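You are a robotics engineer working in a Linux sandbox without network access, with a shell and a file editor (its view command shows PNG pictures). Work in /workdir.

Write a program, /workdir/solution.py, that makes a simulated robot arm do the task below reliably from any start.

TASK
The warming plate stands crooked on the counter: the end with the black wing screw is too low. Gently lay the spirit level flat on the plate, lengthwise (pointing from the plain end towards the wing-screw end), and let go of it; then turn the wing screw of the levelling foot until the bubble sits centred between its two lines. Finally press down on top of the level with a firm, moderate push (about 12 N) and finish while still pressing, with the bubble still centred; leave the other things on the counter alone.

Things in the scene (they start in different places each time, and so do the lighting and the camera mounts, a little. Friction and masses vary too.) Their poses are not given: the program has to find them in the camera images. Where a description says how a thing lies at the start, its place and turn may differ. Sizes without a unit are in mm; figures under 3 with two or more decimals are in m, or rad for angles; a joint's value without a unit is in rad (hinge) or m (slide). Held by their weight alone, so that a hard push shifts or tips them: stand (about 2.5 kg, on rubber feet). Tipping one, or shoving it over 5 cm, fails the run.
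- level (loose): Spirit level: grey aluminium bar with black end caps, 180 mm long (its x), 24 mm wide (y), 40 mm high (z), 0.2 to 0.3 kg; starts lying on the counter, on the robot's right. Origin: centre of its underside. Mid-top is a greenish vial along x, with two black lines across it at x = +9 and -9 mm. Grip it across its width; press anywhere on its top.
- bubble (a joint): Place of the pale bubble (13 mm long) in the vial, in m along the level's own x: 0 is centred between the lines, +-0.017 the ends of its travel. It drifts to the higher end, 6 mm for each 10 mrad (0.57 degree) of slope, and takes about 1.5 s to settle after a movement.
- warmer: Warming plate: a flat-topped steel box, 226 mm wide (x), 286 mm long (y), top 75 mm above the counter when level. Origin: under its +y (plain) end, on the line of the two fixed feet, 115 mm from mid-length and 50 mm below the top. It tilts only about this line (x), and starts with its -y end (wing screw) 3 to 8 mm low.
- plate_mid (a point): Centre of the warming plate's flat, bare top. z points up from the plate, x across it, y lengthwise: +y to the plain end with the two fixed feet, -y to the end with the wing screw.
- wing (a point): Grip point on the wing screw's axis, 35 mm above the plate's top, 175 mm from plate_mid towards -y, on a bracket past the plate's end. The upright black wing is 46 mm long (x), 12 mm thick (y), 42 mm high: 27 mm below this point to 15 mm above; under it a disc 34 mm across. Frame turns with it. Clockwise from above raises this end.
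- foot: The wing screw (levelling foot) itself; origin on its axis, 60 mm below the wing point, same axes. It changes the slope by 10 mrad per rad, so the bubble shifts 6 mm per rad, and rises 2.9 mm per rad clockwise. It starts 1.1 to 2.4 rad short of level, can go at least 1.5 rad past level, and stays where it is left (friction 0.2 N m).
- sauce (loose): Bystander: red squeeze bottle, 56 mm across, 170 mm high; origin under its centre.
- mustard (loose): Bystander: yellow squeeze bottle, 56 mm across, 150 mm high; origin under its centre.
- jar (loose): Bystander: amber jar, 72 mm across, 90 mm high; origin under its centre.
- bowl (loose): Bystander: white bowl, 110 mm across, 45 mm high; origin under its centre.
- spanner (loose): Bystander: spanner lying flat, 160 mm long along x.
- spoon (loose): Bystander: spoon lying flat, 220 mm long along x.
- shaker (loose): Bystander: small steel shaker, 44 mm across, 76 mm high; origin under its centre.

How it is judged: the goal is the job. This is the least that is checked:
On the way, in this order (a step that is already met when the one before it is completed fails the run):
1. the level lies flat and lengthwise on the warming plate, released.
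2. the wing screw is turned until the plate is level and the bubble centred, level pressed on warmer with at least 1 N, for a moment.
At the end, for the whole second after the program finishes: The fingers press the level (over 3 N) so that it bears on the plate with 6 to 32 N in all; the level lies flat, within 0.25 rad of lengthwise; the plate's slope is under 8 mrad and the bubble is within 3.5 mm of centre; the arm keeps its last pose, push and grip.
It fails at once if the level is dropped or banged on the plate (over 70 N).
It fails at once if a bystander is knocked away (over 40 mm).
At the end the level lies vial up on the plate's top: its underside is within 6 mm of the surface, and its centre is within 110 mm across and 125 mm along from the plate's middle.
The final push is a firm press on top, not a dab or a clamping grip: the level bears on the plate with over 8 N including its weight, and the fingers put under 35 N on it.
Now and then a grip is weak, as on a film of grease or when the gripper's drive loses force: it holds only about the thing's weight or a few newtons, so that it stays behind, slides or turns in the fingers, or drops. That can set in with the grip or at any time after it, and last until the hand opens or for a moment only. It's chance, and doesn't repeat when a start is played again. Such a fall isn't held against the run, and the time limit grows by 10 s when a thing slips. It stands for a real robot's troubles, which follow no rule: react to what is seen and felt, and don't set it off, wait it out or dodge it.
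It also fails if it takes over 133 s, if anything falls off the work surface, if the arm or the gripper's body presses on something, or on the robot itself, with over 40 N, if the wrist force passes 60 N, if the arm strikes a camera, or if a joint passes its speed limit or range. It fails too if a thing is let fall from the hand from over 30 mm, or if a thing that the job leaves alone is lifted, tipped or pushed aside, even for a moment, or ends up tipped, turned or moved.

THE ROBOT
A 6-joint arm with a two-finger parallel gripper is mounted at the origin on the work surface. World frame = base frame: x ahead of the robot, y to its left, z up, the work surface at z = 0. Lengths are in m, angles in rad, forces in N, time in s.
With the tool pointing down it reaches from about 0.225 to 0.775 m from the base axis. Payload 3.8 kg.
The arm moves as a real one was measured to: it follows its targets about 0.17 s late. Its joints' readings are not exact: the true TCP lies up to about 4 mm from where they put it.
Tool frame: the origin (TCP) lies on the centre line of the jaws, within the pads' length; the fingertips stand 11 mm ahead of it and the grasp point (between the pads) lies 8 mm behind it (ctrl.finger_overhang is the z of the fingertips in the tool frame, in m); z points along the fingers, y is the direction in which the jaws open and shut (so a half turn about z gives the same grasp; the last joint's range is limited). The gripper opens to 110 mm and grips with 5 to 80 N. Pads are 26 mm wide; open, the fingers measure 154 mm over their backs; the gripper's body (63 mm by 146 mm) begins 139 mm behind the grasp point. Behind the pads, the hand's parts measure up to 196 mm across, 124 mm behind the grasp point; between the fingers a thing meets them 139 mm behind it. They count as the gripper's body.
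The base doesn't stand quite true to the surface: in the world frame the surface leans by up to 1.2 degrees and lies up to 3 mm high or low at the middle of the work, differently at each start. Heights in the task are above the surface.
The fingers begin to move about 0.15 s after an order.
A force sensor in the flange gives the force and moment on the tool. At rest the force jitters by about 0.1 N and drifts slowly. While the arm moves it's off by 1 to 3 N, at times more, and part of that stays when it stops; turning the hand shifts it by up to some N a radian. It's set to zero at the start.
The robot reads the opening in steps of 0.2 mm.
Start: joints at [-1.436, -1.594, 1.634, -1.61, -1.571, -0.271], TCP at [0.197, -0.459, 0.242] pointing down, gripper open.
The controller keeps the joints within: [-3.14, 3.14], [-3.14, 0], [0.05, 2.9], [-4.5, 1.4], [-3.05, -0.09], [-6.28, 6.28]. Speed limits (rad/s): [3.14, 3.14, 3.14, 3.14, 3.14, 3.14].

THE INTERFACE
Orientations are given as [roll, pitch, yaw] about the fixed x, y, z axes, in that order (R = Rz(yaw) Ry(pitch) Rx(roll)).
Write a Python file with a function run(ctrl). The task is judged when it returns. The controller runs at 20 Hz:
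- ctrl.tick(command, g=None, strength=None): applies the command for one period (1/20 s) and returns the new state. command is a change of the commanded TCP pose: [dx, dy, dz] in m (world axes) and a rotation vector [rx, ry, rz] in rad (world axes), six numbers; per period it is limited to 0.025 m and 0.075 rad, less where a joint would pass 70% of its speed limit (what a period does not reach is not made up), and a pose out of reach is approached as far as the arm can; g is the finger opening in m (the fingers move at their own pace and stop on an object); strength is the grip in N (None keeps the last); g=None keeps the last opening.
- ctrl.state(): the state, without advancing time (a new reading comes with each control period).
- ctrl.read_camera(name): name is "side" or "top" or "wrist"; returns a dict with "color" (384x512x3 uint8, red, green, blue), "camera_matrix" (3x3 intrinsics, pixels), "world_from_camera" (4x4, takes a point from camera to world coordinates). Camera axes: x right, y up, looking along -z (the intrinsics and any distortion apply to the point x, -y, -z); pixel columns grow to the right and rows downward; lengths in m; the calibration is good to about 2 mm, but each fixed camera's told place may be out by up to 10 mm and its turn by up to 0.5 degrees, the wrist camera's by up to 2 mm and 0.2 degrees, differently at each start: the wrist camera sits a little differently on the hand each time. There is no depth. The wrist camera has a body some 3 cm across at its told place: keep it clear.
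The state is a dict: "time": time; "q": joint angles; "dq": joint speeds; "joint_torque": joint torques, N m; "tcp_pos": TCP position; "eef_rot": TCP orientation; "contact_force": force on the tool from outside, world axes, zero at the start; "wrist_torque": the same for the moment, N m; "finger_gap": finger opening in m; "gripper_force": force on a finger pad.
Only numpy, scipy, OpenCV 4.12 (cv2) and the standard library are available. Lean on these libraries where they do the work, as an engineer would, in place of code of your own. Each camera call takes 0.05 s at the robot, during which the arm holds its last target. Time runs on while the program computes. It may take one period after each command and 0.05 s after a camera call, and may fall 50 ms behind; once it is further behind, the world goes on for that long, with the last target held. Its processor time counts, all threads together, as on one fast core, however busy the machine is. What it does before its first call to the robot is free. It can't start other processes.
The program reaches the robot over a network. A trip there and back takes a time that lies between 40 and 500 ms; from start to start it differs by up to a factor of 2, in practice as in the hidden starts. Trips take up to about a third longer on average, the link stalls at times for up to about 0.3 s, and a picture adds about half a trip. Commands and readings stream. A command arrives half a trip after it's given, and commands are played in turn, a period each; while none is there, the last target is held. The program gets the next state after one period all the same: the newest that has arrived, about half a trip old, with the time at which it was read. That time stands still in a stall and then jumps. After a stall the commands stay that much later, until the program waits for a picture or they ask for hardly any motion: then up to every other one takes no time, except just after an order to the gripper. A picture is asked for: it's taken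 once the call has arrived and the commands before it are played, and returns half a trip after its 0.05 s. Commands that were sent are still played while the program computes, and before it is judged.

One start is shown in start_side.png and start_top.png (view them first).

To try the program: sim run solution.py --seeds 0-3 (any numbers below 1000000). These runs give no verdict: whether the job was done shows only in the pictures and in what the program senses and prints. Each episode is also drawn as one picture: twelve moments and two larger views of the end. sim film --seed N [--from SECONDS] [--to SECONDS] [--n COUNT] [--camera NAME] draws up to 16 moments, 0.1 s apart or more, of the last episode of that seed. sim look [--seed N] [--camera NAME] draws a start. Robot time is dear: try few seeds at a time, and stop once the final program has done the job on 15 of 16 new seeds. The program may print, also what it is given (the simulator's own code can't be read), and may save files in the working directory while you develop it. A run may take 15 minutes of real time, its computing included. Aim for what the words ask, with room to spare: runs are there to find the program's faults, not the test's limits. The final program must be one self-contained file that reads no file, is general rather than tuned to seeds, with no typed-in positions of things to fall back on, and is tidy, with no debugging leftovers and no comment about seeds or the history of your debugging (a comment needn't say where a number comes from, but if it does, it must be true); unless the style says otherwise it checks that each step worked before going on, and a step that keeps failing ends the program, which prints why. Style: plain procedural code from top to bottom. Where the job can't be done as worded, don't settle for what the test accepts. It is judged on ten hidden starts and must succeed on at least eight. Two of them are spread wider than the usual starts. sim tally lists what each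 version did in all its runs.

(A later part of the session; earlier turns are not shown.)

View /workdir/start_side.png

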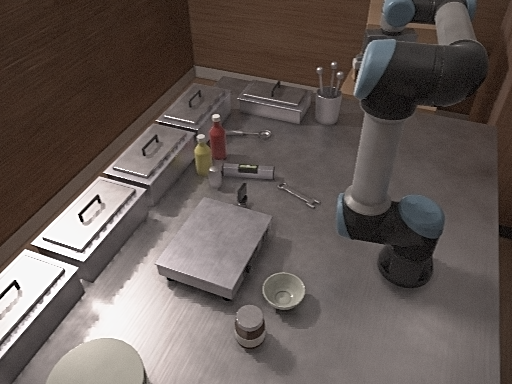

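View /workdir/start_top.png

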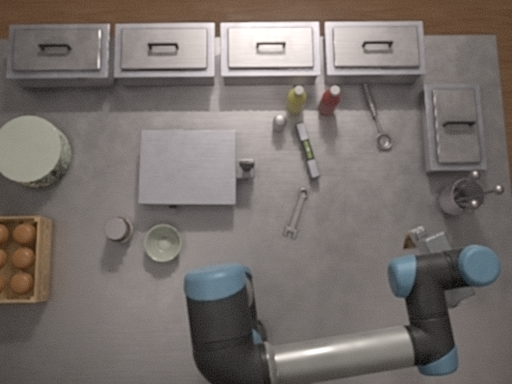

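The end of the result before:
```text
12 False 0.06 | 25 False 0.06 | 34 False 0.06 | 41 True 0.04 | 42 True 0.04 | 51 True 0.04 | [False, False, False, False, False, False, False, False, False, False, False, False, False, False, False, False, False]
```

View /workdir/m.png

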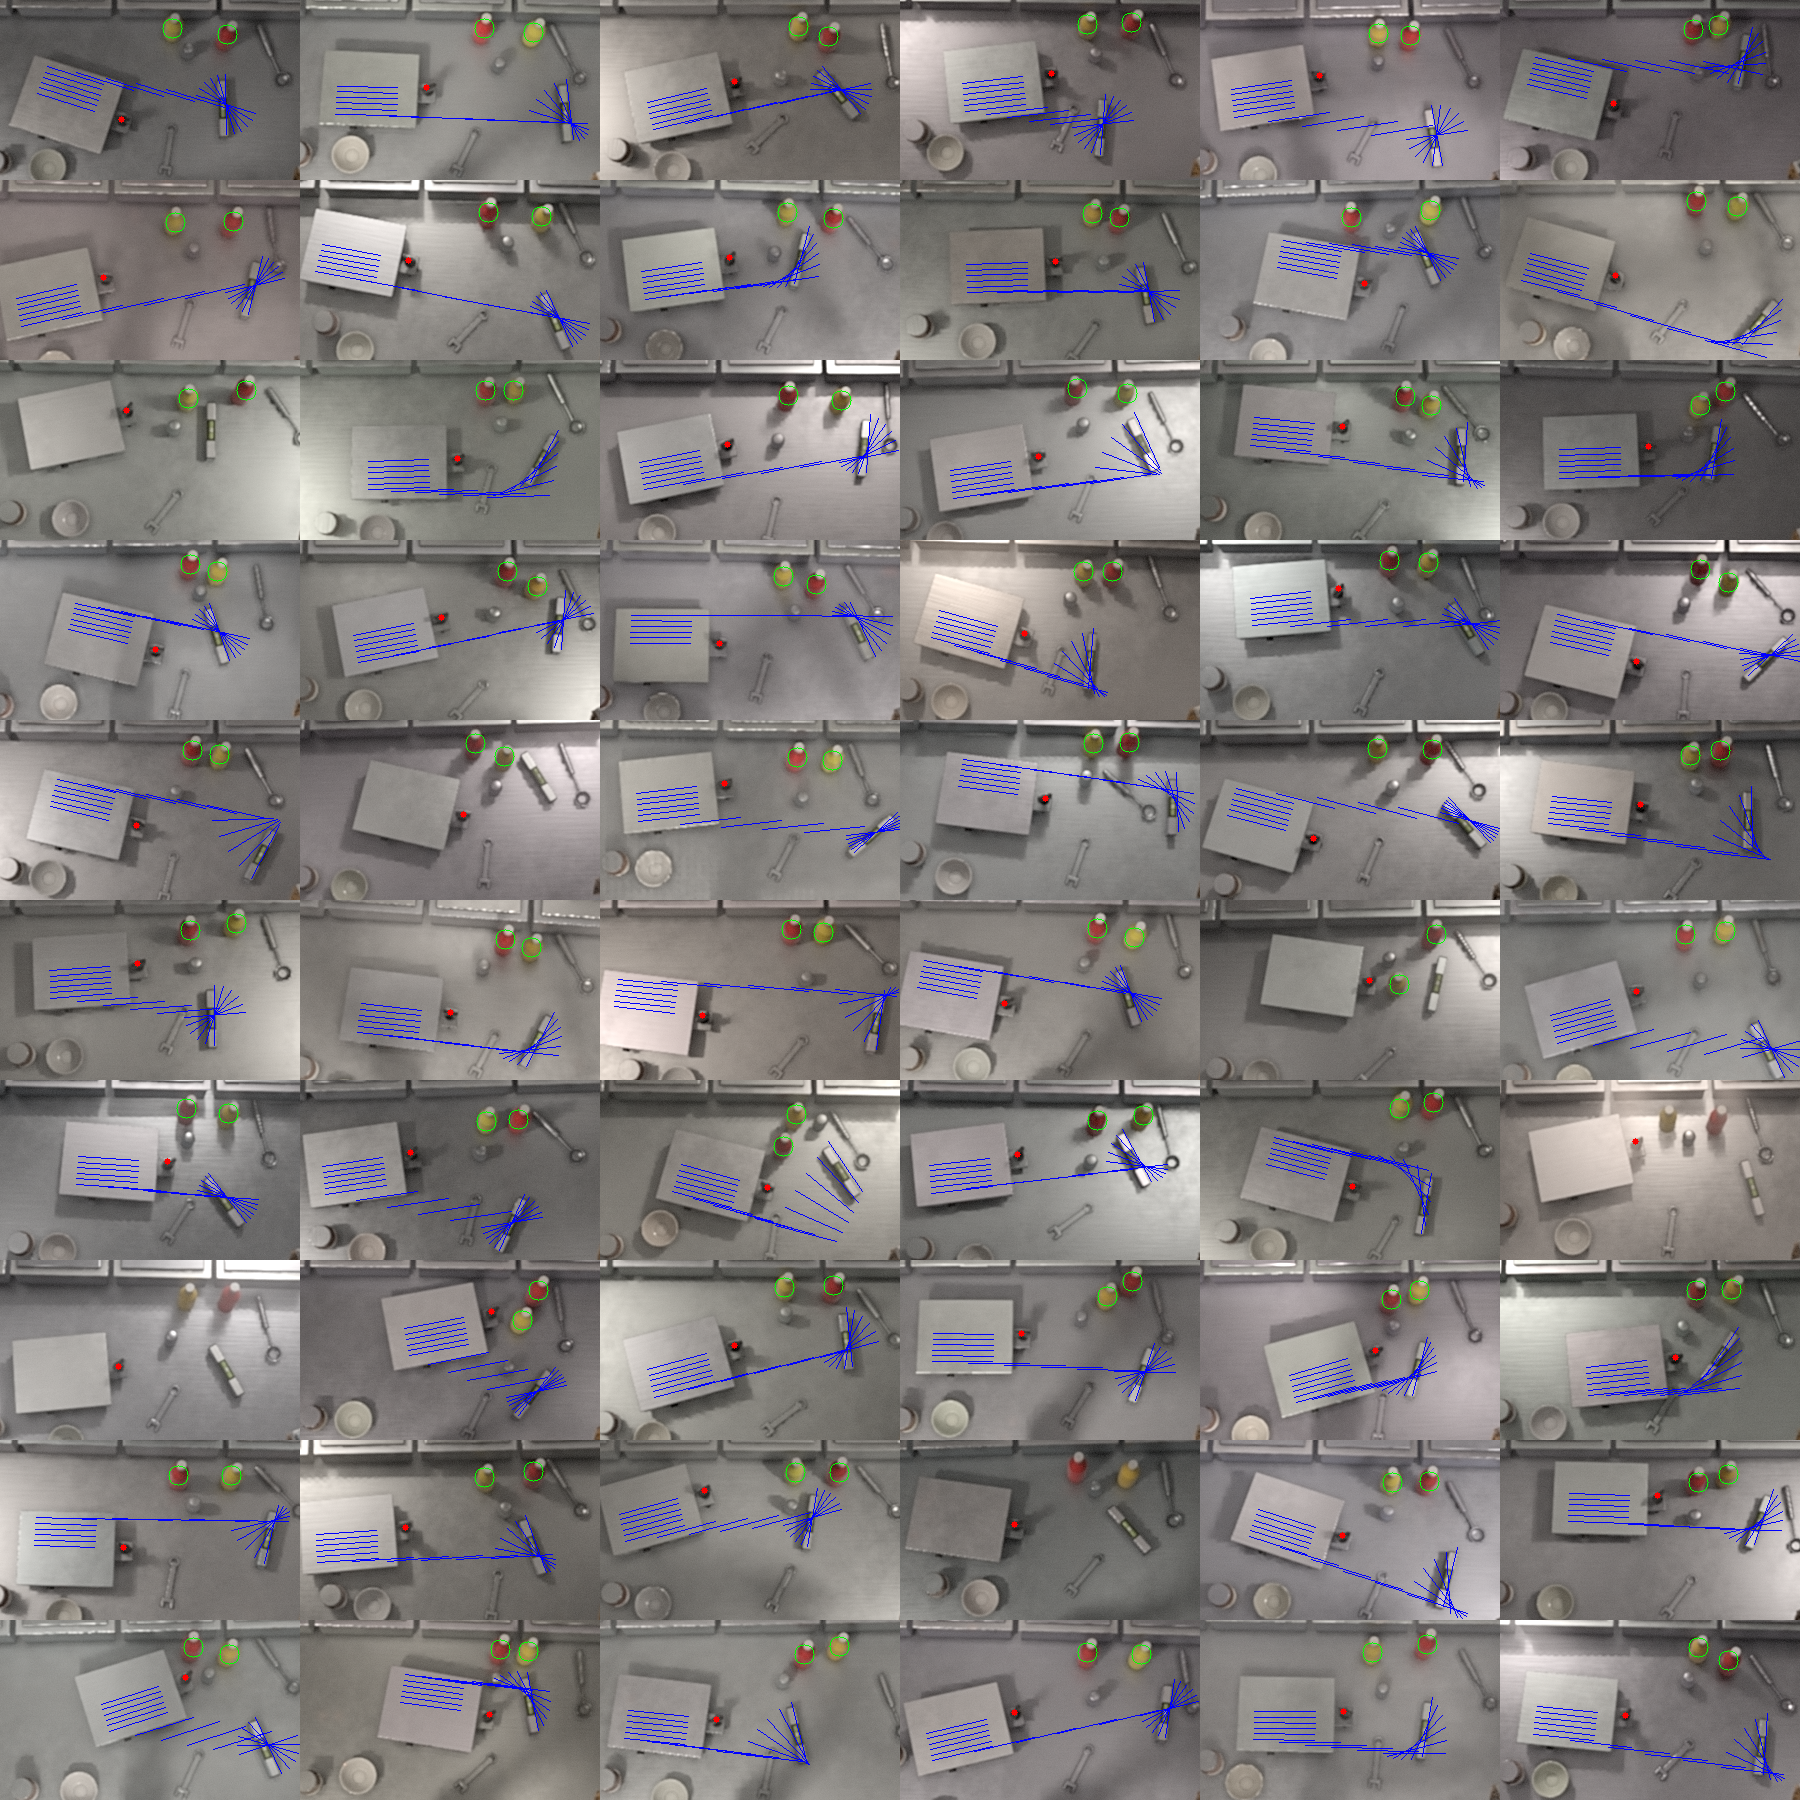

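```bash
cd /workdir; cat solution.py rec.py > dev.py
mk(){ cat solution.py inj.py > $1; echo "$2" >> $1; }
mk devB.py "MODE='';COND='r[\"tcp_pos\"][1]>-0.27';TICKS=6;OPEN=0.027"
mk devC.py "MODE='';COND='r[\"tcp_pos\"][1]>-0.1';TICKS=1;OPEN=0.028"
sim run dev.py --seeds 41; sim run dev.py --seeds 34; sim run dev.py --seeds 54;  sim run devB.py --seeds 15; sim run devC.py --seeds 25
```

```text
seed 41: ran (55.08 s, 2.23 s of it while the program computed)
  peaks (forces smoothed over 0.04 s; joint_speed as a share of its limit): {'wrist_N': 11.31, 'joint_speed': 0.53}
  printed:
       4.5 s  plate at [0.573  0.1499 0.0745], tilt [-0.001  0.009], agreement 1.00
       8.7 s  level at [ 0.4771 -0.3778  0.052 ], score 0.85, agreement 0.95
      10.7 s  close up at [ 0.4773 -0.3777  0.0513], agreement 0.87
      12.6 s  gripped, gap 22.5 mm
      14.5 s  in hand at [-0.0001 -0.0007  0.017 ], pitch 0.007, agreement 0.90
      19.8 s  in hand at [-0.0001 -0.0006  0.0169], pitch 0.003, agreement 0.87
      23.6 s  set down -0.6 mm from the expected height, contact felt
      25.8 s  laid at [0.5745 0.1501 0.1146], agreement 0.90
      27.2 s  bubble at +12.0 mm
      29.1 s  wing at [ 0.6087 -0.0216  0.1093], yaw -0.99, score 0.60
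      32.9 s  wing at [ 0.6079 -0.0222  0.1094], yaw -0.99, score 0.59
      35.5 s  wing gripped, gap 10.0 mm; turning +1.94 rad
      42.7 s  bubble at +0.1 mm
      52.4 s  pressing with 11.4 N, side load 0.8 N
      53.6 s  bubble at -0.0 mm under the push
      53.6 s  done
    data/r_1799222378756.pkl
seed 41 drawn, picture: /workdir/pics/film_20_41.png
1 run
seed 34: ran (56.71 s, 2.33 s of it while the program computed)
  peaks (forces smoothed over 0.04 s; joint_speed as a share of its limit): {'wrist_N': 11.35, 'joint_speed': 0.53}
  printed:
       4.6 s  plate at [0.5995 0.0903 0.0723], tilt [0.024 0.001], agreement 1.00
       8.6 s  level at [ 0.5746 -0.2971  0.0378], score 0.83, agreement 1.00
      10.7 s  close up at [ 0.5747 -0.2971  0.0375], agreement 0.95
      12.7 s  gripped, gap 22.8 mm
      14.8 s  in hand at [-0.0002 -0.0007  0.0167], pitch -0.003, agreement 0.87
      19.6 s  in hand at [-0.0003 -0.002   0.0166], pitch -0.012, agreement 1.00
      24.0 s  set down -1.2 mm from the expected height, contact felt
      26.5 s  laid at [0.6016 0.0888 0.1116], agreement 0.89
      28.0 s  bubble at +11.2 mm
      29.9 s  wing at [ 0.5739 -0.0833  0.1031], yaw -1.43, score 0.54
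      33.8 s  wing at [ 0.5712 -0.0862  0.1031], yaw -1.43, score 0.54
      36.4 s  wing gripped, gap 10.0 mm; turning +1.81 rad
      43.6 s  bubble at +0.2 mm
      53.9 s  pressing with 11.5 N, side load 0.7 N
      55.2 s  bubble at +0.0 mm under the push
      55.2 s  done
    data/r_1799222416797.pkl
seed 34 drawn, picture: /workdir/pics/film_21_34.png
1 run
seed 54: ran (53.28 s, 2.13 s of it while the program computed)
  peaks (forces smoothed over 0.04 s; joint_speed as a share of its limit): {'wrist_N': 11.98, 'joint_speed': 0.53}
  printed:
       4.3 s  plate at [0.5778 0.0299 0.072 ], tilt [ 0.027 -0.005], agreement 0.94
       8.4 s  level at [ 0.418  -0.3686  0.0364], score 0.84, agreement 1.00
      10.4 s  close up at [ 0.4177 -0.3688  0.0367], agreement 0.92
      12.3 s  gripped, gap 22.8 mm
      14.4 s  in hand at [ 0.0002 -0.0019  0.0164], pitch -0.031, agreement 0.93
      19.4 s  in hand at [ 0.0001 -0.0006  0.0164], pitch -0.030, agreement 0.94
      23.4 s  set down -0.3 mm from the expected height, contact felt
      25.8 s  laid at [0.5799 0.0296 0.1121], agreement 0.94
      27.2 s  bubble at +12.2 mm
      29.1 s  wing at [ 0.6291 -0.1378  0.1028], yaw -0.87, score 0.51
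      33.0 s  wing at [ 0.6262 -0.139   0.1028], yaw -0.87, score 0.51
      35.6 s  wing gripped, gap 10.0 mm; turning +1.97 rad
      43.0 s  bubble at +0.2 mm
      50.5 s  pressing with 11.6 N, side load 1.7 N
      51.8 s  bubble at +0.1 mm under the push
      51.8 s  done
    data/r_1799222455191.pkl
seed 54 drawn, picture: /workdir/pics/film_22_54.png
1 run
seed 15: ran (63.65 s, 2.86 s of it while the program computed)
  peaks (forces smoothed over 0.04 s; joint_speed as a share of its limit): {'wrist_N': 11.73, 'joint_speed': 0.53}
  printed:
       4.2 s  plate at [0.4955 0.1546 0.0746], tilt [0.056 0.005], agreement 0.96
       8.4 s  level at [ 0.5573 -0.3382  0.0352], score 0.83, agreement 0.98
      10.3 s  close up at [ 0.5579 -0.3383  0.0363], agreement 0.92
      12.2 s  gripped, gap 22.5 mm
      14.1 s  in hand at [-0.0004 -0.0032  0.0164], pitch -0.026, agreement 0.95
    INJECT 15.95 [ 0.47286753 -0.25949476  0.12739441]
      16.7 s  the level slipped out on the way
      21.6 s  level at [ 0.4198 -0.1142  0.0429], score 0.86, agreement 1.00
      23.5 s  close up at [ 0.4203 -0.1152  0.043 ], agreement 0.95
      25.4 s  gripped, gap 22.5 mm
      27.2 s  in hand at [-0.0004 -0.003   0.0165], pitch -0.019, agreement 0.95
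      30.6 s  in hand at [-0.0004 -0.003   0.0166], pitch -0.019, agreement 1.00
      33.7 s  set down +1.0 mm from the expected height, contact felt
      35.8 s  laid at [0.4985 0.1528 0.1164], agreement 0.92
      37.1 s  bubble at +8.3 mm
      38.9 s  wing at [ 0.522  -0.0185  0.0999], yaw 1.53, score 0.68
      42.6 s  wing at [ 0.5174 -0.0208  0.0998], yaw 1.53, score 0.64
      45.0 s  wing gripped, gap 10.0 mm; turning +1.34 rad
      51.4 s  bubble at -0.1 mm
      61.0 s  pressing with 11.9 N, side load 0.4 N
      62.2 s  bubble at +0.1 mm under the push
      62.2 s  done
    data/i_1799222501995.pkl
seed 15 drawn, picture: /workdir/pics/film_23_15.png
1 run
seed 25: ran (58.78 s, 2.23 s of it while the program computed)
  peaks (forces smoothed over 0.04 s; joint_speed as a share of its limit): {'wrist_N': 11.71, 'joint_speed': 0.53}
  printed:
       4.3 s  plate at [0.5377 0.0804 0.0722], tilt [0.005 0.011], agreement 1.00
       8.9 s  level at [ 0.6212 -0.3336  0.0417], score 0.85, agreement 1.00
      10.9 s  close up at [ 0.6214 -0.3339  0.0417], agreement 0.98
      12.9 s  gripped, gap 22.8 mm
      14.9 s  in hand at [ 0.0002 -0.0022  0.0162], pitch -0.006, agreement 0.95
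    INJECT 17.55 [ 0.57253239 -0.0896604   0.22303292]
      19.8 s  in hand at [ 0.0004 -0.0023 -0.0051], pitch -0.008, agreement 0.90
      19.8 s  the level slipped on the way
      25.9 s  set down -0.9 mm from the expected height, contact felt
      28.2 s  laid at [0.5387 0.08   0.1129], agreement 0.92
      29.6 s  bubble at +10.1 mm
      31.7 s  wing at [ 0.4907 -0.0902  0.1069], yaw 1.40, score 0.59
      35.6 s  wing at [ 0.4954 -0.0895  0.1068], yaw 1.40, score 0.59
      38.1 s  wing gripped, gap 10.0 mm; turning +1.63 rad
      45.0 s  bubble at -0.0 mm
      56.0 s  pressing with 11.7 N, side load 0.6 N
      57.3 s  bubble at -0.1 mm under the push
      57.3 s  done
    data/i_1799222550211.pkl
seed 25 drawn, picture: /workdir/pics/film_24_25.png
1 run
```

```bash
cd /workdir; sed -n '1,62p;150,330p' solution.py
```

```bash
cd /workdir; sed -n '330,$p' solution.py; awk 'length>120{print FILENAME": "FNR}' solution.py
```

View /workdir/pics/film_21_34.png

```text
"""Level the warming plate: lay the spirit level on it, turn the wing screw, press on the level.

Poses are 4x4 matrices with z up. The level's pose is the middle of its top, the plate's pose is
plate_mid, and the hand's pose is the TCP with the tool frame turned half a turn about its x.
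"""
import itertools

import cv2
import numpy as np
from scipy.ndimage import gaussian_filter1d, map_coordinates
from scipy.optimize import least_squares
from scipy.spatial.transform import Rotation

cv2.setNumThreads(1)

# The things (m, rad). Points on the plate are given in its own frame.
PLATE_HALF = np.array([0.113, 0.143])
PLATE_HEIGHT = 0.072
START_SLOPE = 0.0175
HINGE = np.array([0.0, 0.115, -0.050])
WING = np.array([0.0, -0.175, 0.035])
WING_TOP, WING_BOTTOM = 0.015, -0.027
WING_THICKNESS = 0.012
SLOPE_PER_TURN = 0.010
BUBBLE_PER_TURN = 0.0062  # as measured; nominally 6 mm a radian
LEVEL_HALF_LENGTH = 0.090
LEVEL_WIDTH = 0.024
LEVEL_HEIGHT = 0.040
VIAL_HEIGHT = 0.0014
BOTTLE_HEIGHT = 0.170

# The robot (m, N, s).
PERIOD = 0.05
FINGERTIP = 0.011
FULL_OPENING = 0.110
STIFFNESS = 7000.0

# The plan (m, N, s).
TRAVEL_HEIGHT = 0.22
NARROW_OPENING = 0.046
WING_OPENING = 0.062
GRIP_DEPTH = 0.028
CARRY_CLEARANCE = 0.030
LEVEL_GRIP = 20.0
SET_DOWN_GRIP = 12.0
WING_GRIP = 45.0
PRESS_FORCE = 12.0
PRESS_OFFSET = 0.052
BUBBLE_AIM = 0.001
BUBBLE_LIMIT = 0.0025
ATTEMPTS = 4
FETCH_ATTEMPTS = 6
PITCHES = (0.0, 0.2, -0.2, 0.45, -0.45)


class StepFailed(Exception):
    """A step could not be done; the message says why."""


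# ---------------------------------------------------------------- geometry

def frame(position, yaw=0.0, tilt=(0.0, 0.0)):
    along = np.subtract(end, start) / np.linalg.norm(np.subtract(end, start))
    rows = np.c_[np.linspace(start, end, count), np.tile([height, along[1], -along[0], 0, contrast], (count, 1))]
    return np.vstack([rows, rows * [-1, -1, 1, -1, -1, 1, 1]])


# Edges as they appear in wrist pictures: the plate's lie 1 mm inside its nominal outline.
PLATE_EDGES = np.vstack([edge_pair([-0.100, -0.142], [0.100, -0.142], 30),
                         edge_pair([0.112, -0.130], [0.112, 0.130], 30)])
LEVEL_EDGES = np.vstack([edge_pair([0.0860, -0.006], [0.0860, 0.006], 6, -1),                 # bar to end cap
                         edge_pair([0.0336, -0.006], [0.0336, 0.006], 6, +1),                 # vial holder to bar
                         edge_pair([0.0282, -0.003], [0.0282, 0.003], 3, -1, VIAL_HEIGHT),    # end of the vial
                         edge_pair([-0.024, -0.0065], [0.024, -0.0065], 8, -1, VIAL_HEIGHT),  # side of the vial
                         edge_pair([0.040, -0.0115], [0.080, -0.0115], 4),                    # sides of the bar
                         edge_pair([-0.080, -0.0115], [-0.040, -0.0115], 4)])


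def fit_edges(view, guess, model, spread, reaches):
    """Fit a pose to the edges in a wrist view; returns it with the share of samples that agree.

    spread is the guess's uncertainty along and about its axes; reaches are search widths in pixels.
    """
    step, spread = np.zeros(6), np.array(spread)
    brightness = view["color"].mean(axis=2)
    for reach in reaches:
        pose = moved(guess, *step)
        rows = model[unhidden(view, apply(pose, model[:, :3]))]
        if len(rows) < 0.3 * len(model):
            return pose, 0.0
        pixels = project(view, apply(pose, rows[:, :3]))
        tangent = project(view, apply(pose, rows[:, :3] + 1e-3 * np.cross([0, 0, 1], rows[:, 3:6]))) - pixels
        tangent /= np.linalg.norm(tangent, axis=1, keepdims=True)
        normal = tangent[:, ::-1] * [-1, 1]
        offsets = np.arange(-reach - 2, reach + 2, 0.2)
        spots = (pixels[:, None, None] + offsets[:, None, None] * normal[:, None, None]
                 + np.arange(-2, 3)[:, None] * tangent[:, None, None])
        profile = map_coordinates(brightness, [spots[..., 1], spots[..., 0]], order=1, mode="nearest").mean(axis=2)
        slope = 5 * gaussian_filter1d(profile, 3.0, axis=1, order=1) / (profile.mean(axis=1, keepdims=True) + 20)
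        slope = np.where(rows[:, 6:] == 0, np.abs(slope), slope * rows[:, 6:])
        is_peak = (slope >= np.roll(slope, 1, axis=1)) & (slope >= np.roll(slope, -1, axis=1))
        best = np.argmax(slope * is_peak * np.exp(-0.5 * (offsets / reach) ** 2), axis=1)
        weight = np.clip(slope[np.arange(len(rows)), best] / 0.04, 0, 1)
        found = pixels + offsets[best, None] * normal

        def misfit(s):
            return np.sum((project(view, apply(moved(guess, *s), rows[:, :3])) - found) * normal, axis=1)

        step = least_squares(lambda s: np.r_[weight * misfit(s), 0.5 * s / spread], step, x_scale=spread,
                             loss="cauchy", f_scale=max(0.5, reach / 4), max_nfev=12).x
    return moved(guess, *step), np.mean((np.abs(misfit(step)) < 1.2) & (weight > 0.3))


def plate_scores(patch, res):
    """Rates each place by how well four edges enclose a bare rectangle of the plate's size."""
    hx, hy = np.round(PLATE_HALF / res).astype(int)
    sides = []
    for image, across, along in ((patch, hx, hy), (patch.T, hy, hx)):
        slope = np.abs(cv2.Sobel(cv2.blur(image, (1, 9)), cv2.CV_32F, 1, 0)) / 8
        line = cv2.blur(slope / (slope + 0.015), (1, 2 * along - 7))[along:-along]
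        sides.append(line[:, :-2 * across] * line[:, 2 * across:])
    slope = np.hypot(*np.gradient(cv2.GaussianBlur(patch, (0, 0), 1.0)))
    clutter = cv2.blur(np.clip(slope / 0.03, 0, 1) ** 2, (2 * hx - 11, 2 * hy - 11))[hy:-hy, hx:-hx]
    return np.abs(sides[0] * sides[1].T) ** 0.25 - 2 * clutter


def below_centre(view, height):
    """The level pose at a given height that lies in the middle of the picture."""
    return frame(back_project(view, np.array(view["grey"].shape[::-1]) / 2, height))


def back_project(view, pixel, height):
    ray = np.linalg.solve(view["P"][:, :3], [*pixel, 1.0])
    return view["eye"] + ray * (height - view["eye"][2]) / ray[2]


def wing_contrast(view, plate):
    """How much darker than its surroundings the picture is where the wing should be."""
    patch = rectify(view, view["grey"], moved(plate, *WING), (0.06, 0.06), 0.003)
    dark = cv2.morphologyEx(patch, cv2.MORPH_BLACKHAT, np.ones((15, 15)))
    return np.percentile(dark[13:-13, 13:-13], 85)


def spot_plate(top):
    """Rough pose of the plate in the top view, its -y end being the one that shows the wing."""
    res = 0.003
    score, pose = search(top, top["grey"], below_centre(top, PLATE_HEIGHT), 0.62, res,
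                         np.arange(0, np.pi, 0.04), lambda patch: plate_scores(patch, res))
    if score < 0.35:
        raise StepFailed(f"the top camera does not show the plate (score {score:.2f})")
    return max(pose, moved(pose, yaw=np.pi), key=lambda p: wing_contrast(top, p))


def spot_bottles(top):
    """Places of the red and the yellow bottle in the top view; None unless both stand out clearly."""
    res, span = 0.003, 0.6
    plane = below_centre(top, BOTTLE_HEIGHT / 2)
    patch = rectify(top, top["color"], plane, (span, span), res).astype(np.uint8)
    tint = np.log((cv2.medianBlur(patch, 11) + 20.0) / (cv2.medianBlur(patch, 61) + 20.0))
    red, green, blue = cv2.split(cv2.blur(tint, (7, 7)))
    places = apply(plane, np.dstack([*np.indices(red.shape)[::-1] * res - span, np.zeros(red.shape)]))[..., :2]
    near = np.linalg.norm(places, axis=2) < 0.9
    bottles = []
    for score in (red - green - np.abs(green - blue), green - blue - np.abs(red - green)):
        best = places[np.unravel_index(np.argmax(score * near), score.shape)]
        elsewhere = near & (np.linalg.norm(places - best, axis=2) > 0.07)
        if score[near].max() < max(0.1, 1.6 * score[elsewhere].max()):
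            return None
        bottles.append(best)
    return np.array(bottles)


def level_features(color):
    red, green, blue = cv2.split(np.log(color + 20.0))
    return cv2.merge([(red + green + blue) / 3, 3 * green - 1.5 * (red + blue), 3 * (green - red)])


def spot_level(view, around, span, res, yaws):
    """Score and rough pose of the level, by matching a drawing of its top."""
    nx, ny = 8 * int(0.088 / res), 8 * int(0.010 / res)
    x, y = np.abs(np.meshgrid(np.arange(-nx, nx + 1), np.arange(-ny, ny + 1))) * res / 8
    drawing = np.full(x.shape + (3,), 150, np.float32)
    drawing[(x < 0.0335) | (x > 0.086)] = 50
    drawing[(x < 0.028) & (y < 0.0065)] = (128, 150, 90)
    template = level_features(cv2.GaussianBlur(drawing, (0, 0), 6.0)[::8, ::8])
    return search(view, level_features(view["color"]), around, span, res, yaws,
                  lambda patch: cv2.matchTemplate(patch, template, cv2.TM_CCOEFF_NORMED))


def fit_level(view, *guesses):
    """The level's pose and the agreement of its edges, from the first guess that fits well or else the best."""
    fits = []
    for guess in guesses:
        fits.append(fit_edges(view, guess, LEVEL_EDGES, [0.01, 0.01, 0.02, 0.005, 0.1, 0.1], [10, 6, 3, 2]))
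        if fits[-1][1] > 0.75:
            break
    return max(fits, key=lambda fit: fit[1])


def outlines(image, blur):
    """Band-pass filter that brings out faint and strong outlines alike."""
    return np.tanh((cv2.GaussianBlur(image, (0, 0), blur) - cv2.GaussianBlur(image, (0, 0), 3 * blur)) / 0.08)


def spot_wing(view, plate):
    """Score and pose of the wing point, from a view straight down the screw."""
    res = 0.0005
    top = moved(plate, *WING + [0, 0, WING_TOP])
    distance = view["eye"][2] - top[2, 3]
    x, y = np.abs(np.meshgrid(np.arange(-56, 57), np.arange(-44, 45))) * res
    disc = np.hypot(x, y) < 0.017 * distance / (distance + WING_TOP - WING_BOTTOM)
    blade = np.hypot(np.maximum(x - 0.019, 0), np.maximum(y - 0.002, 0)) < 0.004
    template = outlines(np.float32(disc | blade) * -0.4, 1.5)
    score, pose = search(view, view["grey"], top, 0.038, res, np.arange(0, np.pi, 0.03),
                         lambda patch: cv2.matchTemplate(outlines(patch, 1.5), template, cv2.TM_CCOEFF_NORMED))
    return score, moved(pose, z=-WING_TOP)


def read_bubble(view, level):
    """The bubble's place along the level's x, from midway between the lines; None if it isn't seen."""
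    res = 0.0001
    strip = rectify(view, view["color"], moved(level, z=VIAL_HEIGHT), (0.027, 0.0025), res).mean(axis=0)
    x = (np.arange(len(strip)) - len(strip) // 2) * res
    red, green, blue = np.log(strip.T + 5.0)
    lines = gaussian_filter1d(green, 7.0, order=2)
    shifts = np.arange(-0.002, 0.002, res)
    middle = shifts[np.argmax(np.interp(shifts - 0.009, x, lines) + np.interp(shifts + 0.009, x, lines))]
    tint = gaussian_filter1d(green - (red + blue) / 2, 3.0)
    places = np.arange(-0.019, 0.019, res)
    shapes = gaussian_filter1d((np.abs(x - places[:, None]) < 0.0063).astype(float), 8.0, axis=1)
    match = np.corrcoef(-tint, shapes)[0, 1:]
    return places[np.argmax(match)] - middle if match.max() > 0.7 else None


# ---------------------------------------------------------------- the arm
# arm holds the controller and the commanded pose as [x, y, z, tilt x, tilt y, yaw], yaw unwrapped.

def pose_of(target):
    return frame(target[:3], target[5], target[3:5])


def sensed_hand(state):
    pose = frame(state["tcp_pos"])
```

```text
    pose = frame(state["tcp_pos"])
    pose[:3, :3] = Rotation.from_euler("xyz", state["eef_rot"]).as_matrix() * [1, -1, -1]
    return pose


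def report(arm, text):
    print(f"{arm['ctrl'].state()['time']:6.1f} s  {text}")


def command(arm, target):
    turn = pose_of(target)[:3, :3] @ pose_of(arm["target"])[:3, :3].T
    state = arm["ctrl"].tick(np.r_[target[:3] - arm["target"][:3], Rotation.from_matrix(turn).as_rotvec()],
                             arm["opening"], arm["grip"])
    arm["target"] = target
    return state


def hold(arm, seconds):
    return [command(arm, arm["target"]) for _ in range(round(seconds / PERIOD))]


def settle(arm):
    """Wait until the readings show all commands played out, whatever the link's delay."""
    sent = arm["ctrl"].state()["time"]
    hold(arm, arm["delay"])
    for _ in range(40):
        state = command(arm, arm["target"])
        if state["time"] > sent + arm["delay"] and np.abs(state["dq"]).max() < 0.01:
            break


def steady_force(arm):
    settle(arm)
    return np.mean([state["contact_force"] for state in hold(arm, 0.25)], axis=0)


def target_for(arm, pose, period=2 * np.pi):
    """The pose as a target, its yaw (modulo period) near the present one but clear of the last joint's limits."""
    state = arm["ctrl"].state()
    yaw = arm["target"][5]
    last_joint = state["q"][5] - wrapped(yaw - yaw_of(sensed_hand(state)), 2 * np.pi)
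    turns = wrapped(yaw_of(pose) - yaw, period) + period * np.array([-1, 0, 1])
    cost = np.abs(turns) + 0.1 * np.abs(last_joint - turns) + 5 * np.maximum(np.abs(last_joint - turns) - 3.0, 0)
    return np.r_[pose[:3, 3], tilt_of(pose), yaw + turns[np.argmin(cost)]]


def either_way(arm, pose):
    """The pose or its half turn, whichever the hand reaches more easily."""
    return pose_of(target_for(arm, pose, np.pi))


def follow(arm, targets, speed=0.35, spin=1.3, stop=None):
    """Move smoothly through the targets, at one speed or one a leg; returns False if stop(state) cut it short."""
    path = np.array([arm["target"], *targets])
    legs = np.diff(path, axis=0)
    shift, turn = np.linalg.norm(legs[:, :3], axis=1), np.linalg.norm(legs[:, 3:], axis=1)
    times = np.r_[0, np.cumsum(np.max([shift / speed, turn / spin, (turn + shift / 0.4) / 1.9], axis=0) + 1e-3)]
    ticks = np.linspace(0, times[-1], int(times[-1] / PERIOD) + 2)
    ramp = np.hanning(11) / np.hanning(11).sum()
    steps = [np.convolve(np.diff(np.interp(ticks, times, axis)), ramp)[1:-1] for axis in path.T]
    for target in path[0] + np.cumsum(steps, axis=1).T:
        state = command(arm, target)
        if stop is not None and stop(state):
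            return False
    return True


def move(arm, *poses, speed=0.35, stop=None):
    return follow(arm, [target_for(arm, pose) for pose in poses], speed, stop=stop)


def at_height(pose, height):
    return frame([*pose[:2, 3], height], yaw_of(pose), tilt_of(pose))


def rise(arm, height):
    if arm["target"][2] < height:
        move(arm, at_height(pose_of(arm["target"]), height), speed=0.25)


def camera_over(arm, pose, height):
    """Hand pose with the pose's axes and the TCP at height, that puts the camera on the pose's z axis."""
    return moved(pose, -arm["camera"][0], -arm["camera"][1], height - pose[2, 3])


def wrist_view(arm):
    shot = arm["ctrl"].read_camera("wrist")
    view = make_view(shot)
    view["hand"] = shot["world_from_camera"] @ arm["hand_in_camera"]
    view["gap"] = min(arm["ctrl"].state()["finger_gap"], FULL_OPENING)
    return view


def look(arm):
    """A wrist view taken at rest in free space; also takes note if the arm fell short of its target."""
    hold(arm, 0.4)
    view = wrist_view(arm)
    error = np.linalg.inv(pose_of(arm["target"])) @ view["hand"] - np.eye(4)
    if np.linalg.norm(error[:3, 3]) > 0.001 or np.abs(error[:3, :3]).max() > 0.005:
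        settle(arm)
        arm["target"] = target_for(arm, sensed_hand(arm["ctrl"].state()))
    return view


def set_fingers(arm, opening, grip=None):
    """Order the fingers, wait until they have stopped and return their gap."""
    arm["opening"], arm["grip"] = opening, grip
    states = hold(arm, arm["delay"] + 0.15)
    for _ in range(50):
        states += hold(arm, PERIOD)
        now, before = states[-1], states[-4]
        steady = now["time"] > before["time"] + 0.1 and abs(now["finger_gap"] - before["finger_gap"]) < 0.0005
        gripping = steady and now["finger_gap"] > opening and now["gripper_force"] > 1.0
        if gripping or abs(now["finger_gap"] - opening) < 0.002:
            break
    return states[-1]["finger_gap"]


def touch_down(arm, floor, force):
    """Creep down until the upward force reading passes force; returns False if the floor came first.

    The command never leads the last reading by much, which bounds the overshoot whatever the delay.
    """
    state = arm["ctrl"].state()
    for _ in range(400):
        if state["contact_force"][2] > force:
            return True
        if state["tcp_pos"][2] < floor:
            break
        step = np.clip(0.0012 - (state["tcp_pos"][2] - arm["target"][2]), 0, 0.0003)
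        state = command(arm, arm["target"] - [0, 0, step, 0, 0, 0])
    return False


def start_arm(ctrl):
    """Set up the arm's record; one picture shows the camera's mount and, by its duration, the link's delay."""
    before = ctrl.state()["time"]
    shot = ctrl.read_camera("wrist")
    state = ctrl.state()
    hand = sensed_hand(state)
    hand_in_camera = np.linalg.inv(shot["world_from_camera"]) @ hand
    return {"ctrl": ctrl, "target": np.r_[hand[:3, 3], tilt_of(hand), yaw_of(hand)], "home": hand,
            "opening": FULL_OPENING, "grip": None, "hand_in_camera": hand_in_camera,
            "camera": np.linalg.inv(hand_in_camera)[:3, 3],
            "delay": np.clip(state["time"] - before, 0.1, 0.7) + 0.25}


# ---------------------------------------------------------------- laying the level on the plate

def survey_plate(arm, plate):
    """The plate's full pose, from a wrist view that shows all four edges."""
    for attempt in range(ATTEMPTS):
        move(arm, at_height(moved(plate, y=-0.035, yaw=np.pi / 2), 0.275 + 0.01 * attempt))
        view = look(arm)
        _, rough = search(view, cv2.GaussianBlur(view["grey"], (0, 0), 1.5), plate, 0.175, 0.003,
                          np.arange(-0.08, 0.09, 0.02), lambda patch: plate_scores(patch, 0.003))
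        fitted, agreement = max((fit_edges(view, guess, PLATE_EDGES, [0.02, 0.02, 0.02, 0.03, 0.02, 0.05], reaches)
                                 for guess, reaches in ((rough, [6, 4, 2, 2]), (plate, [14, 8, 4, 2, 2]))),
                                key=lambda result: result[1])
        report(arm, f"plate at {fitted[:3, 3].round(4)}, tilt {tilt_of(fitted).round(3)}, agreement {agreement:.2f}")
        if agreement > 0.6 and abs(fitted[2, 3] - PLATE_HEIGHT) < 0.02 and np.linalg.norm(tilt_of(fitted)) < 0.1:
            return fitted
    raise StepFailed("the plate's edges could not be measured")


def supports(plate, position):
    """Poses at a place (x, y) for a level standing on the counter and on the plate's plane."""
    counter = moved(screw_motion(plate, START_SLOPE / SLOPE_PER_TURN) @ plate, z=-0.075)
    return [moved(plane, *apply(np.linalg.inv(plane), [*position, plane[2, 3]])[:2], LEVEL_HEIGHT)
            for plane in (counter, plate)]


def spot_level_from_top(top):
    """Rough pose of the level anywhere in the top view."""
    score, level = spot_level(top, below_centre(top, LEVEL_HEIGHT), 0.55, 0.003, np.arange(0, np.pi, 0.08))
    if score < 0.5:
        raise StepFailed(f"the level is nowhere to be seen with its vial up (score {score:.2f})")
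    return level


def facing_base(pose):
    """The pose or its half turn, whichever puts the wrist camera on the side away from the base."""
    return pose if pose[:2, 0] @ pose[:2, 3] < 0 else moved(pose, yaw=np.pi)


def find_level(arm, plate, guess):
    """The level's pose, sought from above around a guess on the counter and on the plate; None if not there."""
    rise(arm, TRAVEL_HEIGHT)
    arm["opening"] = FULL_OPENING
    move(arm, camera_over(arm, facing_base(guess), TRAVEL_HEIGHT))
    view = look(arm)
    score, rough = max((spot_level(view, around, 0.22, 0.002, np.arange(0, np.pi, 0.08))
                        for around in supports(plate, guess[:2, 3])), key=lambda result: result[0])
    sight = (view["eye"] - rough[:3, 3]) / (view["eye"][2] - rough[2, 3])
    level, agreement = fit_level(view, *(frame(sight * lift) @ moved(rough, pitch=pitch)
                                         for pitch in PITCHES for lift in (0.0, 0.025, -0.025)))
    report(arm, f"level at {level[:3, 3].round(4)}, score {score:.2f}, agreement {agreement:.2f}")
    return resting(plate, level) if score > 0.45 and agreement > 0.6 else None


def resting(plate, level):
    """The level's pose with its support's tilt, which is better known, unless it clearly leans."""
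    support = min(supports(plate, level[:2, 3]), key=lambda pose: abs(pose[2, 3] - level[2, 3]))
    if np.linalg.norm(tilt_of(level) - tilt_of(support)) > 0.06:
        return level
    return frame(level[:3, 3], yaw_of(level), tilt_of(support))


def lies_well(plate, level, slack=0.0):
    """Whether the level lies on the plate's middle, its ends neither swung aside nor raised."""
    relative = np.linalg.inv(plate) @ level
    limits = np.array([0.05, 0.025, 0.008, 0.009, 0.006]) + slack
    errors = [*relative[:3, 3] - [0, 0, LEVEL_HEIGHT], *LEVEL_HALF_LENGTH * relative[[0, 2], 0]]
    return np.all(np.abs(errors) < limits)


def grip_level(arm, plate, level):
    """Close the fingers across the level's middle; returns its pose, or None if it isn't held."""
    level = facing_base(level)
    arm["opening"] = NARROW_OPENING
    above = moved(level, x=0.025, z=0.05)
    move(arm, at_height(above, max(TRAVEL_HEIGHT, above[2, 3])), above, speed=0.25)
    level, agreement = fit_level(look(arm), level)
    report(arm, f"close up at {level[:3, 3].round(4)}, agreement {agreement:.2f}")
    if agreement < 0.5:
        return None
    level = resting(plate, level)
    move(arm, moved(level, z=0.04), moved(level, z=FINGERTIP - GRIP_DEPTH), speed=0.12)
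    gap = set_fingers(arm, 0.0, LEVEL_GRIP)
    report(arm, f"gripped, gap {1000 * gap:.1f} mm")
    return level if abs(gap - LEVEL_WIDTH) < 0.005 else None


def level_lost(state):
    return state["finger_gap"] < LEVEL_WIDTH - 0.008


def level_in_hand(arm, expected):
    """The level's pose relative to the hand; None if it can't be made out."""
    view = look(arm)
    if level_lost(arm["ctrl"].state()):
        return None
    level, agreement = fit_level(view, *(moved(view["hand"], z=-drop, pitch=pitch) @ expected
                                         for pitch in PITCHES for drop in (0.0, 0.014)))
    seen = np.linalg.inv(view["hand"]) @ level
    report(arm, f"in hand at {seen[:3, 3].round(4)}, pitch {-seen[2, 0]:.3f}, agreement {agreement:.2f}")
    return seen if agreement > 0.55 else None


def has_slipped(expected, seen):
    return seen is None or abs(seen[2, 3] - expected[2, 3]) > 0.005 or abs(seen[2, 0] - expected[2, 0]) > 0.08


def clearance(targets, obstacles):
    """Room (up to 40 mm) between the carried level at each target and the nearest (place, radius) obstacle."""
    room = np.full(len(targets), 0.04)
    cos, sin = np.cos(targets[:, 5]), np.sin(targets[:, 5])
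    for place, radius in obstacles:
        dx, dy = (place[:2] - targets[:, :2]).T
        beyond = np.maximum(np.abs(dx * cos + dy * sin) - LEVEL_HALF_LENGTH, 0)
        beside = np.maximum(np.abs(dy * cos - dx * sin) - LEVEL_WIDTH, 0)
        room = np.minimum(room, np.hypot(beyond, beside) - radius)
    return room


def carry_path(start, goal, plate, bottles):
    """Three targets: turn the level lengthwise, bring it past the wing onto the plate, shift it to the goal.

    Travelling low and lengthwise, a level that falls is likeliest to land upright. If the bottles
    leave no room for that, or their places are unknown, the path goes over them.
    """
    lift = [0, 0, BOTTLE_HEIGHT - PLATE_HEIGHT, 0, 0, 0]
    best, best_cost = [start + lift, goal + lift, goal], np.inf
    if bottles is None:
        return best
    obstacles = [(bottle, 0.033) for bottle in bottles] + [(apply(plate, WING), 0.026)]
    across = np.array([-np.sin(goal[5]), np.cos(goal[5]), 0, 0, 0, 0])
    offsets = np.arange(-0.2, 0.21, 0.04)
    for dx, dy, side in itertools.product(offsets, offsets, (-0.085, 0.0, 0.085)):
        path = np.array([start, [start[0] + dx, start[1] + dy, *goal[2:]], goal + side * across, goal])
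        room = clearance(np.linspace(path[:-1], path[1:], 24, axis=1).reshape(-1, 6), obstacles)
        legs = np.diff(path, axis=0)
        cost = (np.linalg.norm(legs[:, :2], axis=1) @ [2, 1, 1] + abs(legs[1] @ across)
                - 20 * (room.min() + room.mean()))
        if 0.3 < np.hypot(*path[1, :2]) < 0.72 and room.min() > 0.02 and cost < best_cost:
            best, best_cost = path[1:], cost
    return best


def set_down(arm, place, held, seen):
    """Lower the level until it rests at place and let go; held is how it was gripped, seen how it sits now.

    The lighter grip lets the level give way in the fingers if it meets its support early. If its
    pose is unknown, the creep starts higher and pushes harder, to swing it flat before letting go.
    """
    if seen is None:
        hand, margin, force = place @ np.linalg.inv(held), 0.020, 10.0
    elif has_slipped(held, seen):
        hand, margin, force = place @ np.linalg.inv(seen), 0.012, 5.0
    else:
        hand, margin, force = place @ np.linalg.inv(held), 0.006, 3.5
    free = np.mean([state["contact_force"][2] for state in hold(arm, 0.25)])
    arm["grip"] = SET_DOWN_GRIP
    if move(arm, moved(hand, z=margin), speed=0.05, stop=level_lost):
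        settle(arm)
        felt = touch_down(arm, hand[2, 3] - 0.006, free + force)
        report(arm, f"set down {1000 * (arm['target'][2] - hand[2, 3]):+.1f} mm from the expected height, "
                    f"contact {'felt' if felt else 'not felt'}")
    set_fingers(arm, NARROW_OPENING)


def transfer_level(arm, plate, level, bottles):
    """One try at bringing the level to the plate; returns where it was left, as far as is known."""
    picked = grip_level(arm, plate, level)
    if picked is None:
        set_fingers(arm, NARROW_OPENING)
        return level
    held = np.linalg.inv(pose_of(arm["target"])) @ picked
    place = either_way(arm, moved(plate, z=LEVEL_HEIGHT, yaw=np.pi / 2))
    over_plate = moved(place, z=CARRY_CLEARANCE) @ np.linalg.inv(held)
    lifted = at_height(pose_of(arm["target"]), max(over_plate[2, 3], arm["target"][2] + 0.02))
    seen = level_in_hand(arm, held) if move(arm, lifted, speed=0.15, stop=level_lost) else None
    if has_slipped(held, seen):
        report(arm, "the level slipped on lifting")
        if not level_lost(arm["ctrl"].state()):
            set_down(arm, picked, held, seen)
        return picked

    path = carry_path(arm["target"], target_for(arm, over_plate), plate, bottles)
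    seen = level_in_hand(arm, held) if follow(arm, path, [0.12, 0.22, 0.12], stop=level_lost) else None
    if level_lost(arm["ctrl"].state()):
        report(arm, "the level slipped out on the way")
        return sensed_hand(arm["ctrl"].state())
    if has_slipped(held, seen):
        report(arm, "the level slipped on the way")
    set_down(arm, place, held, seen)
    return place


def lay_level(arm, plate, guess, bottles):
    """Bring the level onto the plate, fetching it again if it slips; returns its pose there."""
    for _ in range(FETCH_ATTEMPTS):
        level = find_level(arm, plate, guess)
        if level is None:
            move(arm, arm["home"])
            hold(arm, 0.3)
            guess = spot_level_from_top(make_view(arm["ctrl"].read_camera("top")))
            continue
        if lies_well(plate, level):
            return level
        guess = transfer_level(arm, plate, level, bottles)
        if lies_well(plate, guess):
            rise(arm, guess[2, 3] + 0.045)
            level, agreement = fit_level(look(arm), guess)
            report(arm, f"laid at {level[:3, 3].round(4)}, agreement {agreement:.2f}")
            if agreement > 0.6 and lies_well(plate, level):
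                return resting(plate, level)
    raise StepFailed("the level could not be laid on the plate")


# ---------------------------------------------------------------- levelling

def bubble_in_view(view, plate, level):
    """The level's pose and the bubble's place towards the plate's plain end (None if unreadable)."""
    fitted, agreement = fit_level(view, level)
    bubble = read_bubble(view, fitted) if agreement > 0.5 else None
    return fitted, None if bubble is None else bubble * np.sign(fitted[:3, 0] @ plate[:3, 1])


def measure_bubble(arm, plate, level):
    """Look straight down on the vial until it has been read; returns the level's pose and the bubble's place."""
    for attempt in range(ATTEMPTS):
        level = either_way(arm, level)
        move(arm, moved(camera_over(arm, level, level[2, 3] + 0.05), x=-0.02, y=0.015 * attempt))
        fitted, bubble = bubble_in_view(look(arm), plate, level)
        if bubble is not None and lies_well(plate, fitted, slack=0.004):
            report(arm, f"bubble at {1000 * bubble:+.1f} mm")
            return resting(plate, fitted), bubble
    raise StepFailed("the level is not seen lying on the plate with a readable bubble")


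def measure_wing(arm, plate):
    """The wing's pose. Two views half a turn apart cancel the error in the camera's mount."""
    for attempt in range(ATTEMPTS):
        sights = []
        for half_turn in (0.0, np.pi):
            if sights and "camera_error" in arm:
                return frame(sights[0][:3, 3] - pose_of(arm["target"])[:3, :3] @ arm["camera_error"],
                             yaw_of(sights[0]), tilt_of(plate))
            axis = frame(apply(plate, WING), arm["target"][5] + half_turn + 0.5 * attempt, tilt_of(plate))
            move(arm, camera_over(arm, axis, axis[2, 3] + 0.075))
            score, wing = spot_wing(look(arm), plate)
            report(arm, f"wing at {wing[:3, 3].round(4)}, yaw {wrapped(yaw_of(wing), np.pi):.2f}, score {score:.2f}")
            if score < 0.3:
                break
            sights.append(wing)
        if len(sights) == 2:
            error = (sights[1][:3, 3] - sights[0][:3, 3]) / 2
            twist = wrapped(yaw_of(sights[1]) - yaw_of(sights[0]), np.pi)
            if np.linalg.norm(error) < 0.005 and abs(twist) < 0.25:
                arm["camera_error"] = pose_of(arm["target"])[:3, :3].T @ error
                return frame(sights[0][:3, 3] + error, yaw_of(sights[0]) + twist / 2, tilt_of(plate))
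    raise StepFailed("the wing screw could not be made out")


def wing_lost(state):
    return abs(state["finger_gap"] - WING_THICKNESS) > 0.006


def turn_wing(arm, plate, turn):
    """Grip the wing, turn it clockwise by turn while following its rise, and let go."""
    wing = either_way(arm, measure_wing(arm, plate))
    grasp = moved(wing, z=-0.005)
    move(arm, moved(wing, z=0.055))
    move(arm, grasp, speed=0.1)
    gap = set_fingers(arm, 0.0, WING_GRIP)
    report(arm, f"wing gripped, gap {1000 * gap:.1f} mm; turning {turn:+.2f} rad")
    end = target_for(arm, screw_motion(plate, turn) @ grasp)
    end[5] = arm["target"][5] - turn
    if wing_lost(arm["ctrl"].state()) or not follow(arm, [end], spin=0.8, stop=wing_lost):
        report(arm, "the wing is not held squarely")
    hold(arm, 0.3)
    if set_fingers(arm, WING_OPENING) < WING_OPENING - 0.005:
        raise StepFailed("the fingers do not let go of the wing")
    move(arm, moved(pose_of(arm["target"]), z=0.06), speed=0.15)


def level_plate(arm, plate, level):
    """Turn the screw until the bubble is centred; returns the poses of the plate and the level."""
    level, bubble = measure_bubble(arm, plate, level)
    for attempt in range(ATTEMPTS + 1):
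        if abs(bubble) < (BUBBLE_AIM if attempt < 2 else BUBBLE_LIMIT):
            return plate, level
        if attempt < ATTEMPTS:
            turn = np.clip(bubble / BUBBLE_PER_TURN, -2.6, 2.6)
            turn_wing(arm, plate, turn)
            motion = screw_motion(plate, turn)
            level, left = measure_bubble(arm, motion @ plate, motion @ level)
            plate, bubble = screw_motion(plate, (bubble - left) / BUBBLE_PER_TURN) @ plate, left
    raise StepFailed(f"the bubble stays {1000 * bubble:.1f} mm off centre")


# ---------------------------------------------------------------- pressing

def press_level(arm, level):
    """Press beside the vial with closed fingertips, with no side load; returns whether the push is right."""
    level = either_way(arm, level)
    spot = moved(level, x=PRESS_OFFSET, z=FINGERTIP)
    spot[:3, 3] -= spot[:3, :3] @ arm.get("camera_error", np.zeros(3))
    set_fingers(arm, 0.0, LEVEL_GRIP)
    move(arm, moved(spot, z=0.02), moved(spot, z=0.006), speed=0.08)
    free = steady_force(arm)
    if not touch_down(arm, spot[2, 3] - 0.008, free[2] + 2.0):
        report(arm, "the fingertips did not meet the level")
        return False
    for _ in range(8):
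        push = steady_force(arm) - free
        error = push - PRESS_FORCE * level[:3, 2]
        if abs(error[2]) < 0.7 and np.linalg.norm(error[:2]) < 2.0:
            break
        follow(arm, [arm["target"] + np.r_[np.clip(error / STIFFNESS, -0.001, 0.001), 0, 0, 0]])
    report(arm, f"pressing with {push[2]:.1f} N, side load {np.linalg.norm(error[:2]):.1f} N")
    return abs(error[2]) < 2.5


def bubble_under_push(arm, plate, level):
    """The bubble's place while the arm keeps pressing."""
    for _ in range(ATTEMPTS):
        hold(arm, 0.75)
        _, bubble = bubble_in_view(wrist_view(arm), plate, level)
        if bubble is not None:
            report(arm, f"bubble at {1000 * bubble:+.1f} mm under the push")
            return bubble
    raise StepFailed("the bubble could not be read under the push")


def run(ctrl):
    arm = start_arm(ctrl)
    try:
        top = make_view(ctrl.read_camera("top"))
        rough_plate = spot_plate(top)
        plate = survey_plate(arm, rough_plate)
        bottles = spot_bottles(top)
        if bottles is not None:
            bottles += (plate - rough_plate)[:2, 3]  # the top camera's error, as the plate shows it
        level = lay_level(arm, plate, spot_level_from_top(top), bottles)
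        for _ in range(2):
            plate, level = level_plate(arm, plate, level)
            if press_level(arm, level) and abs(bubble_under_push(arm, plate, level)) < BUBBLE_LIMIT:
                report(arm, "done")
                return
            rise(arm, level[2, 3] + 0.05)
            set_fingers(arm, NARROW_OPENING)
        raise StepFailed("no steady push with the bubble centred")
    except StepFailed as failure:
        report(arm, f"stopped: {failure}")
```

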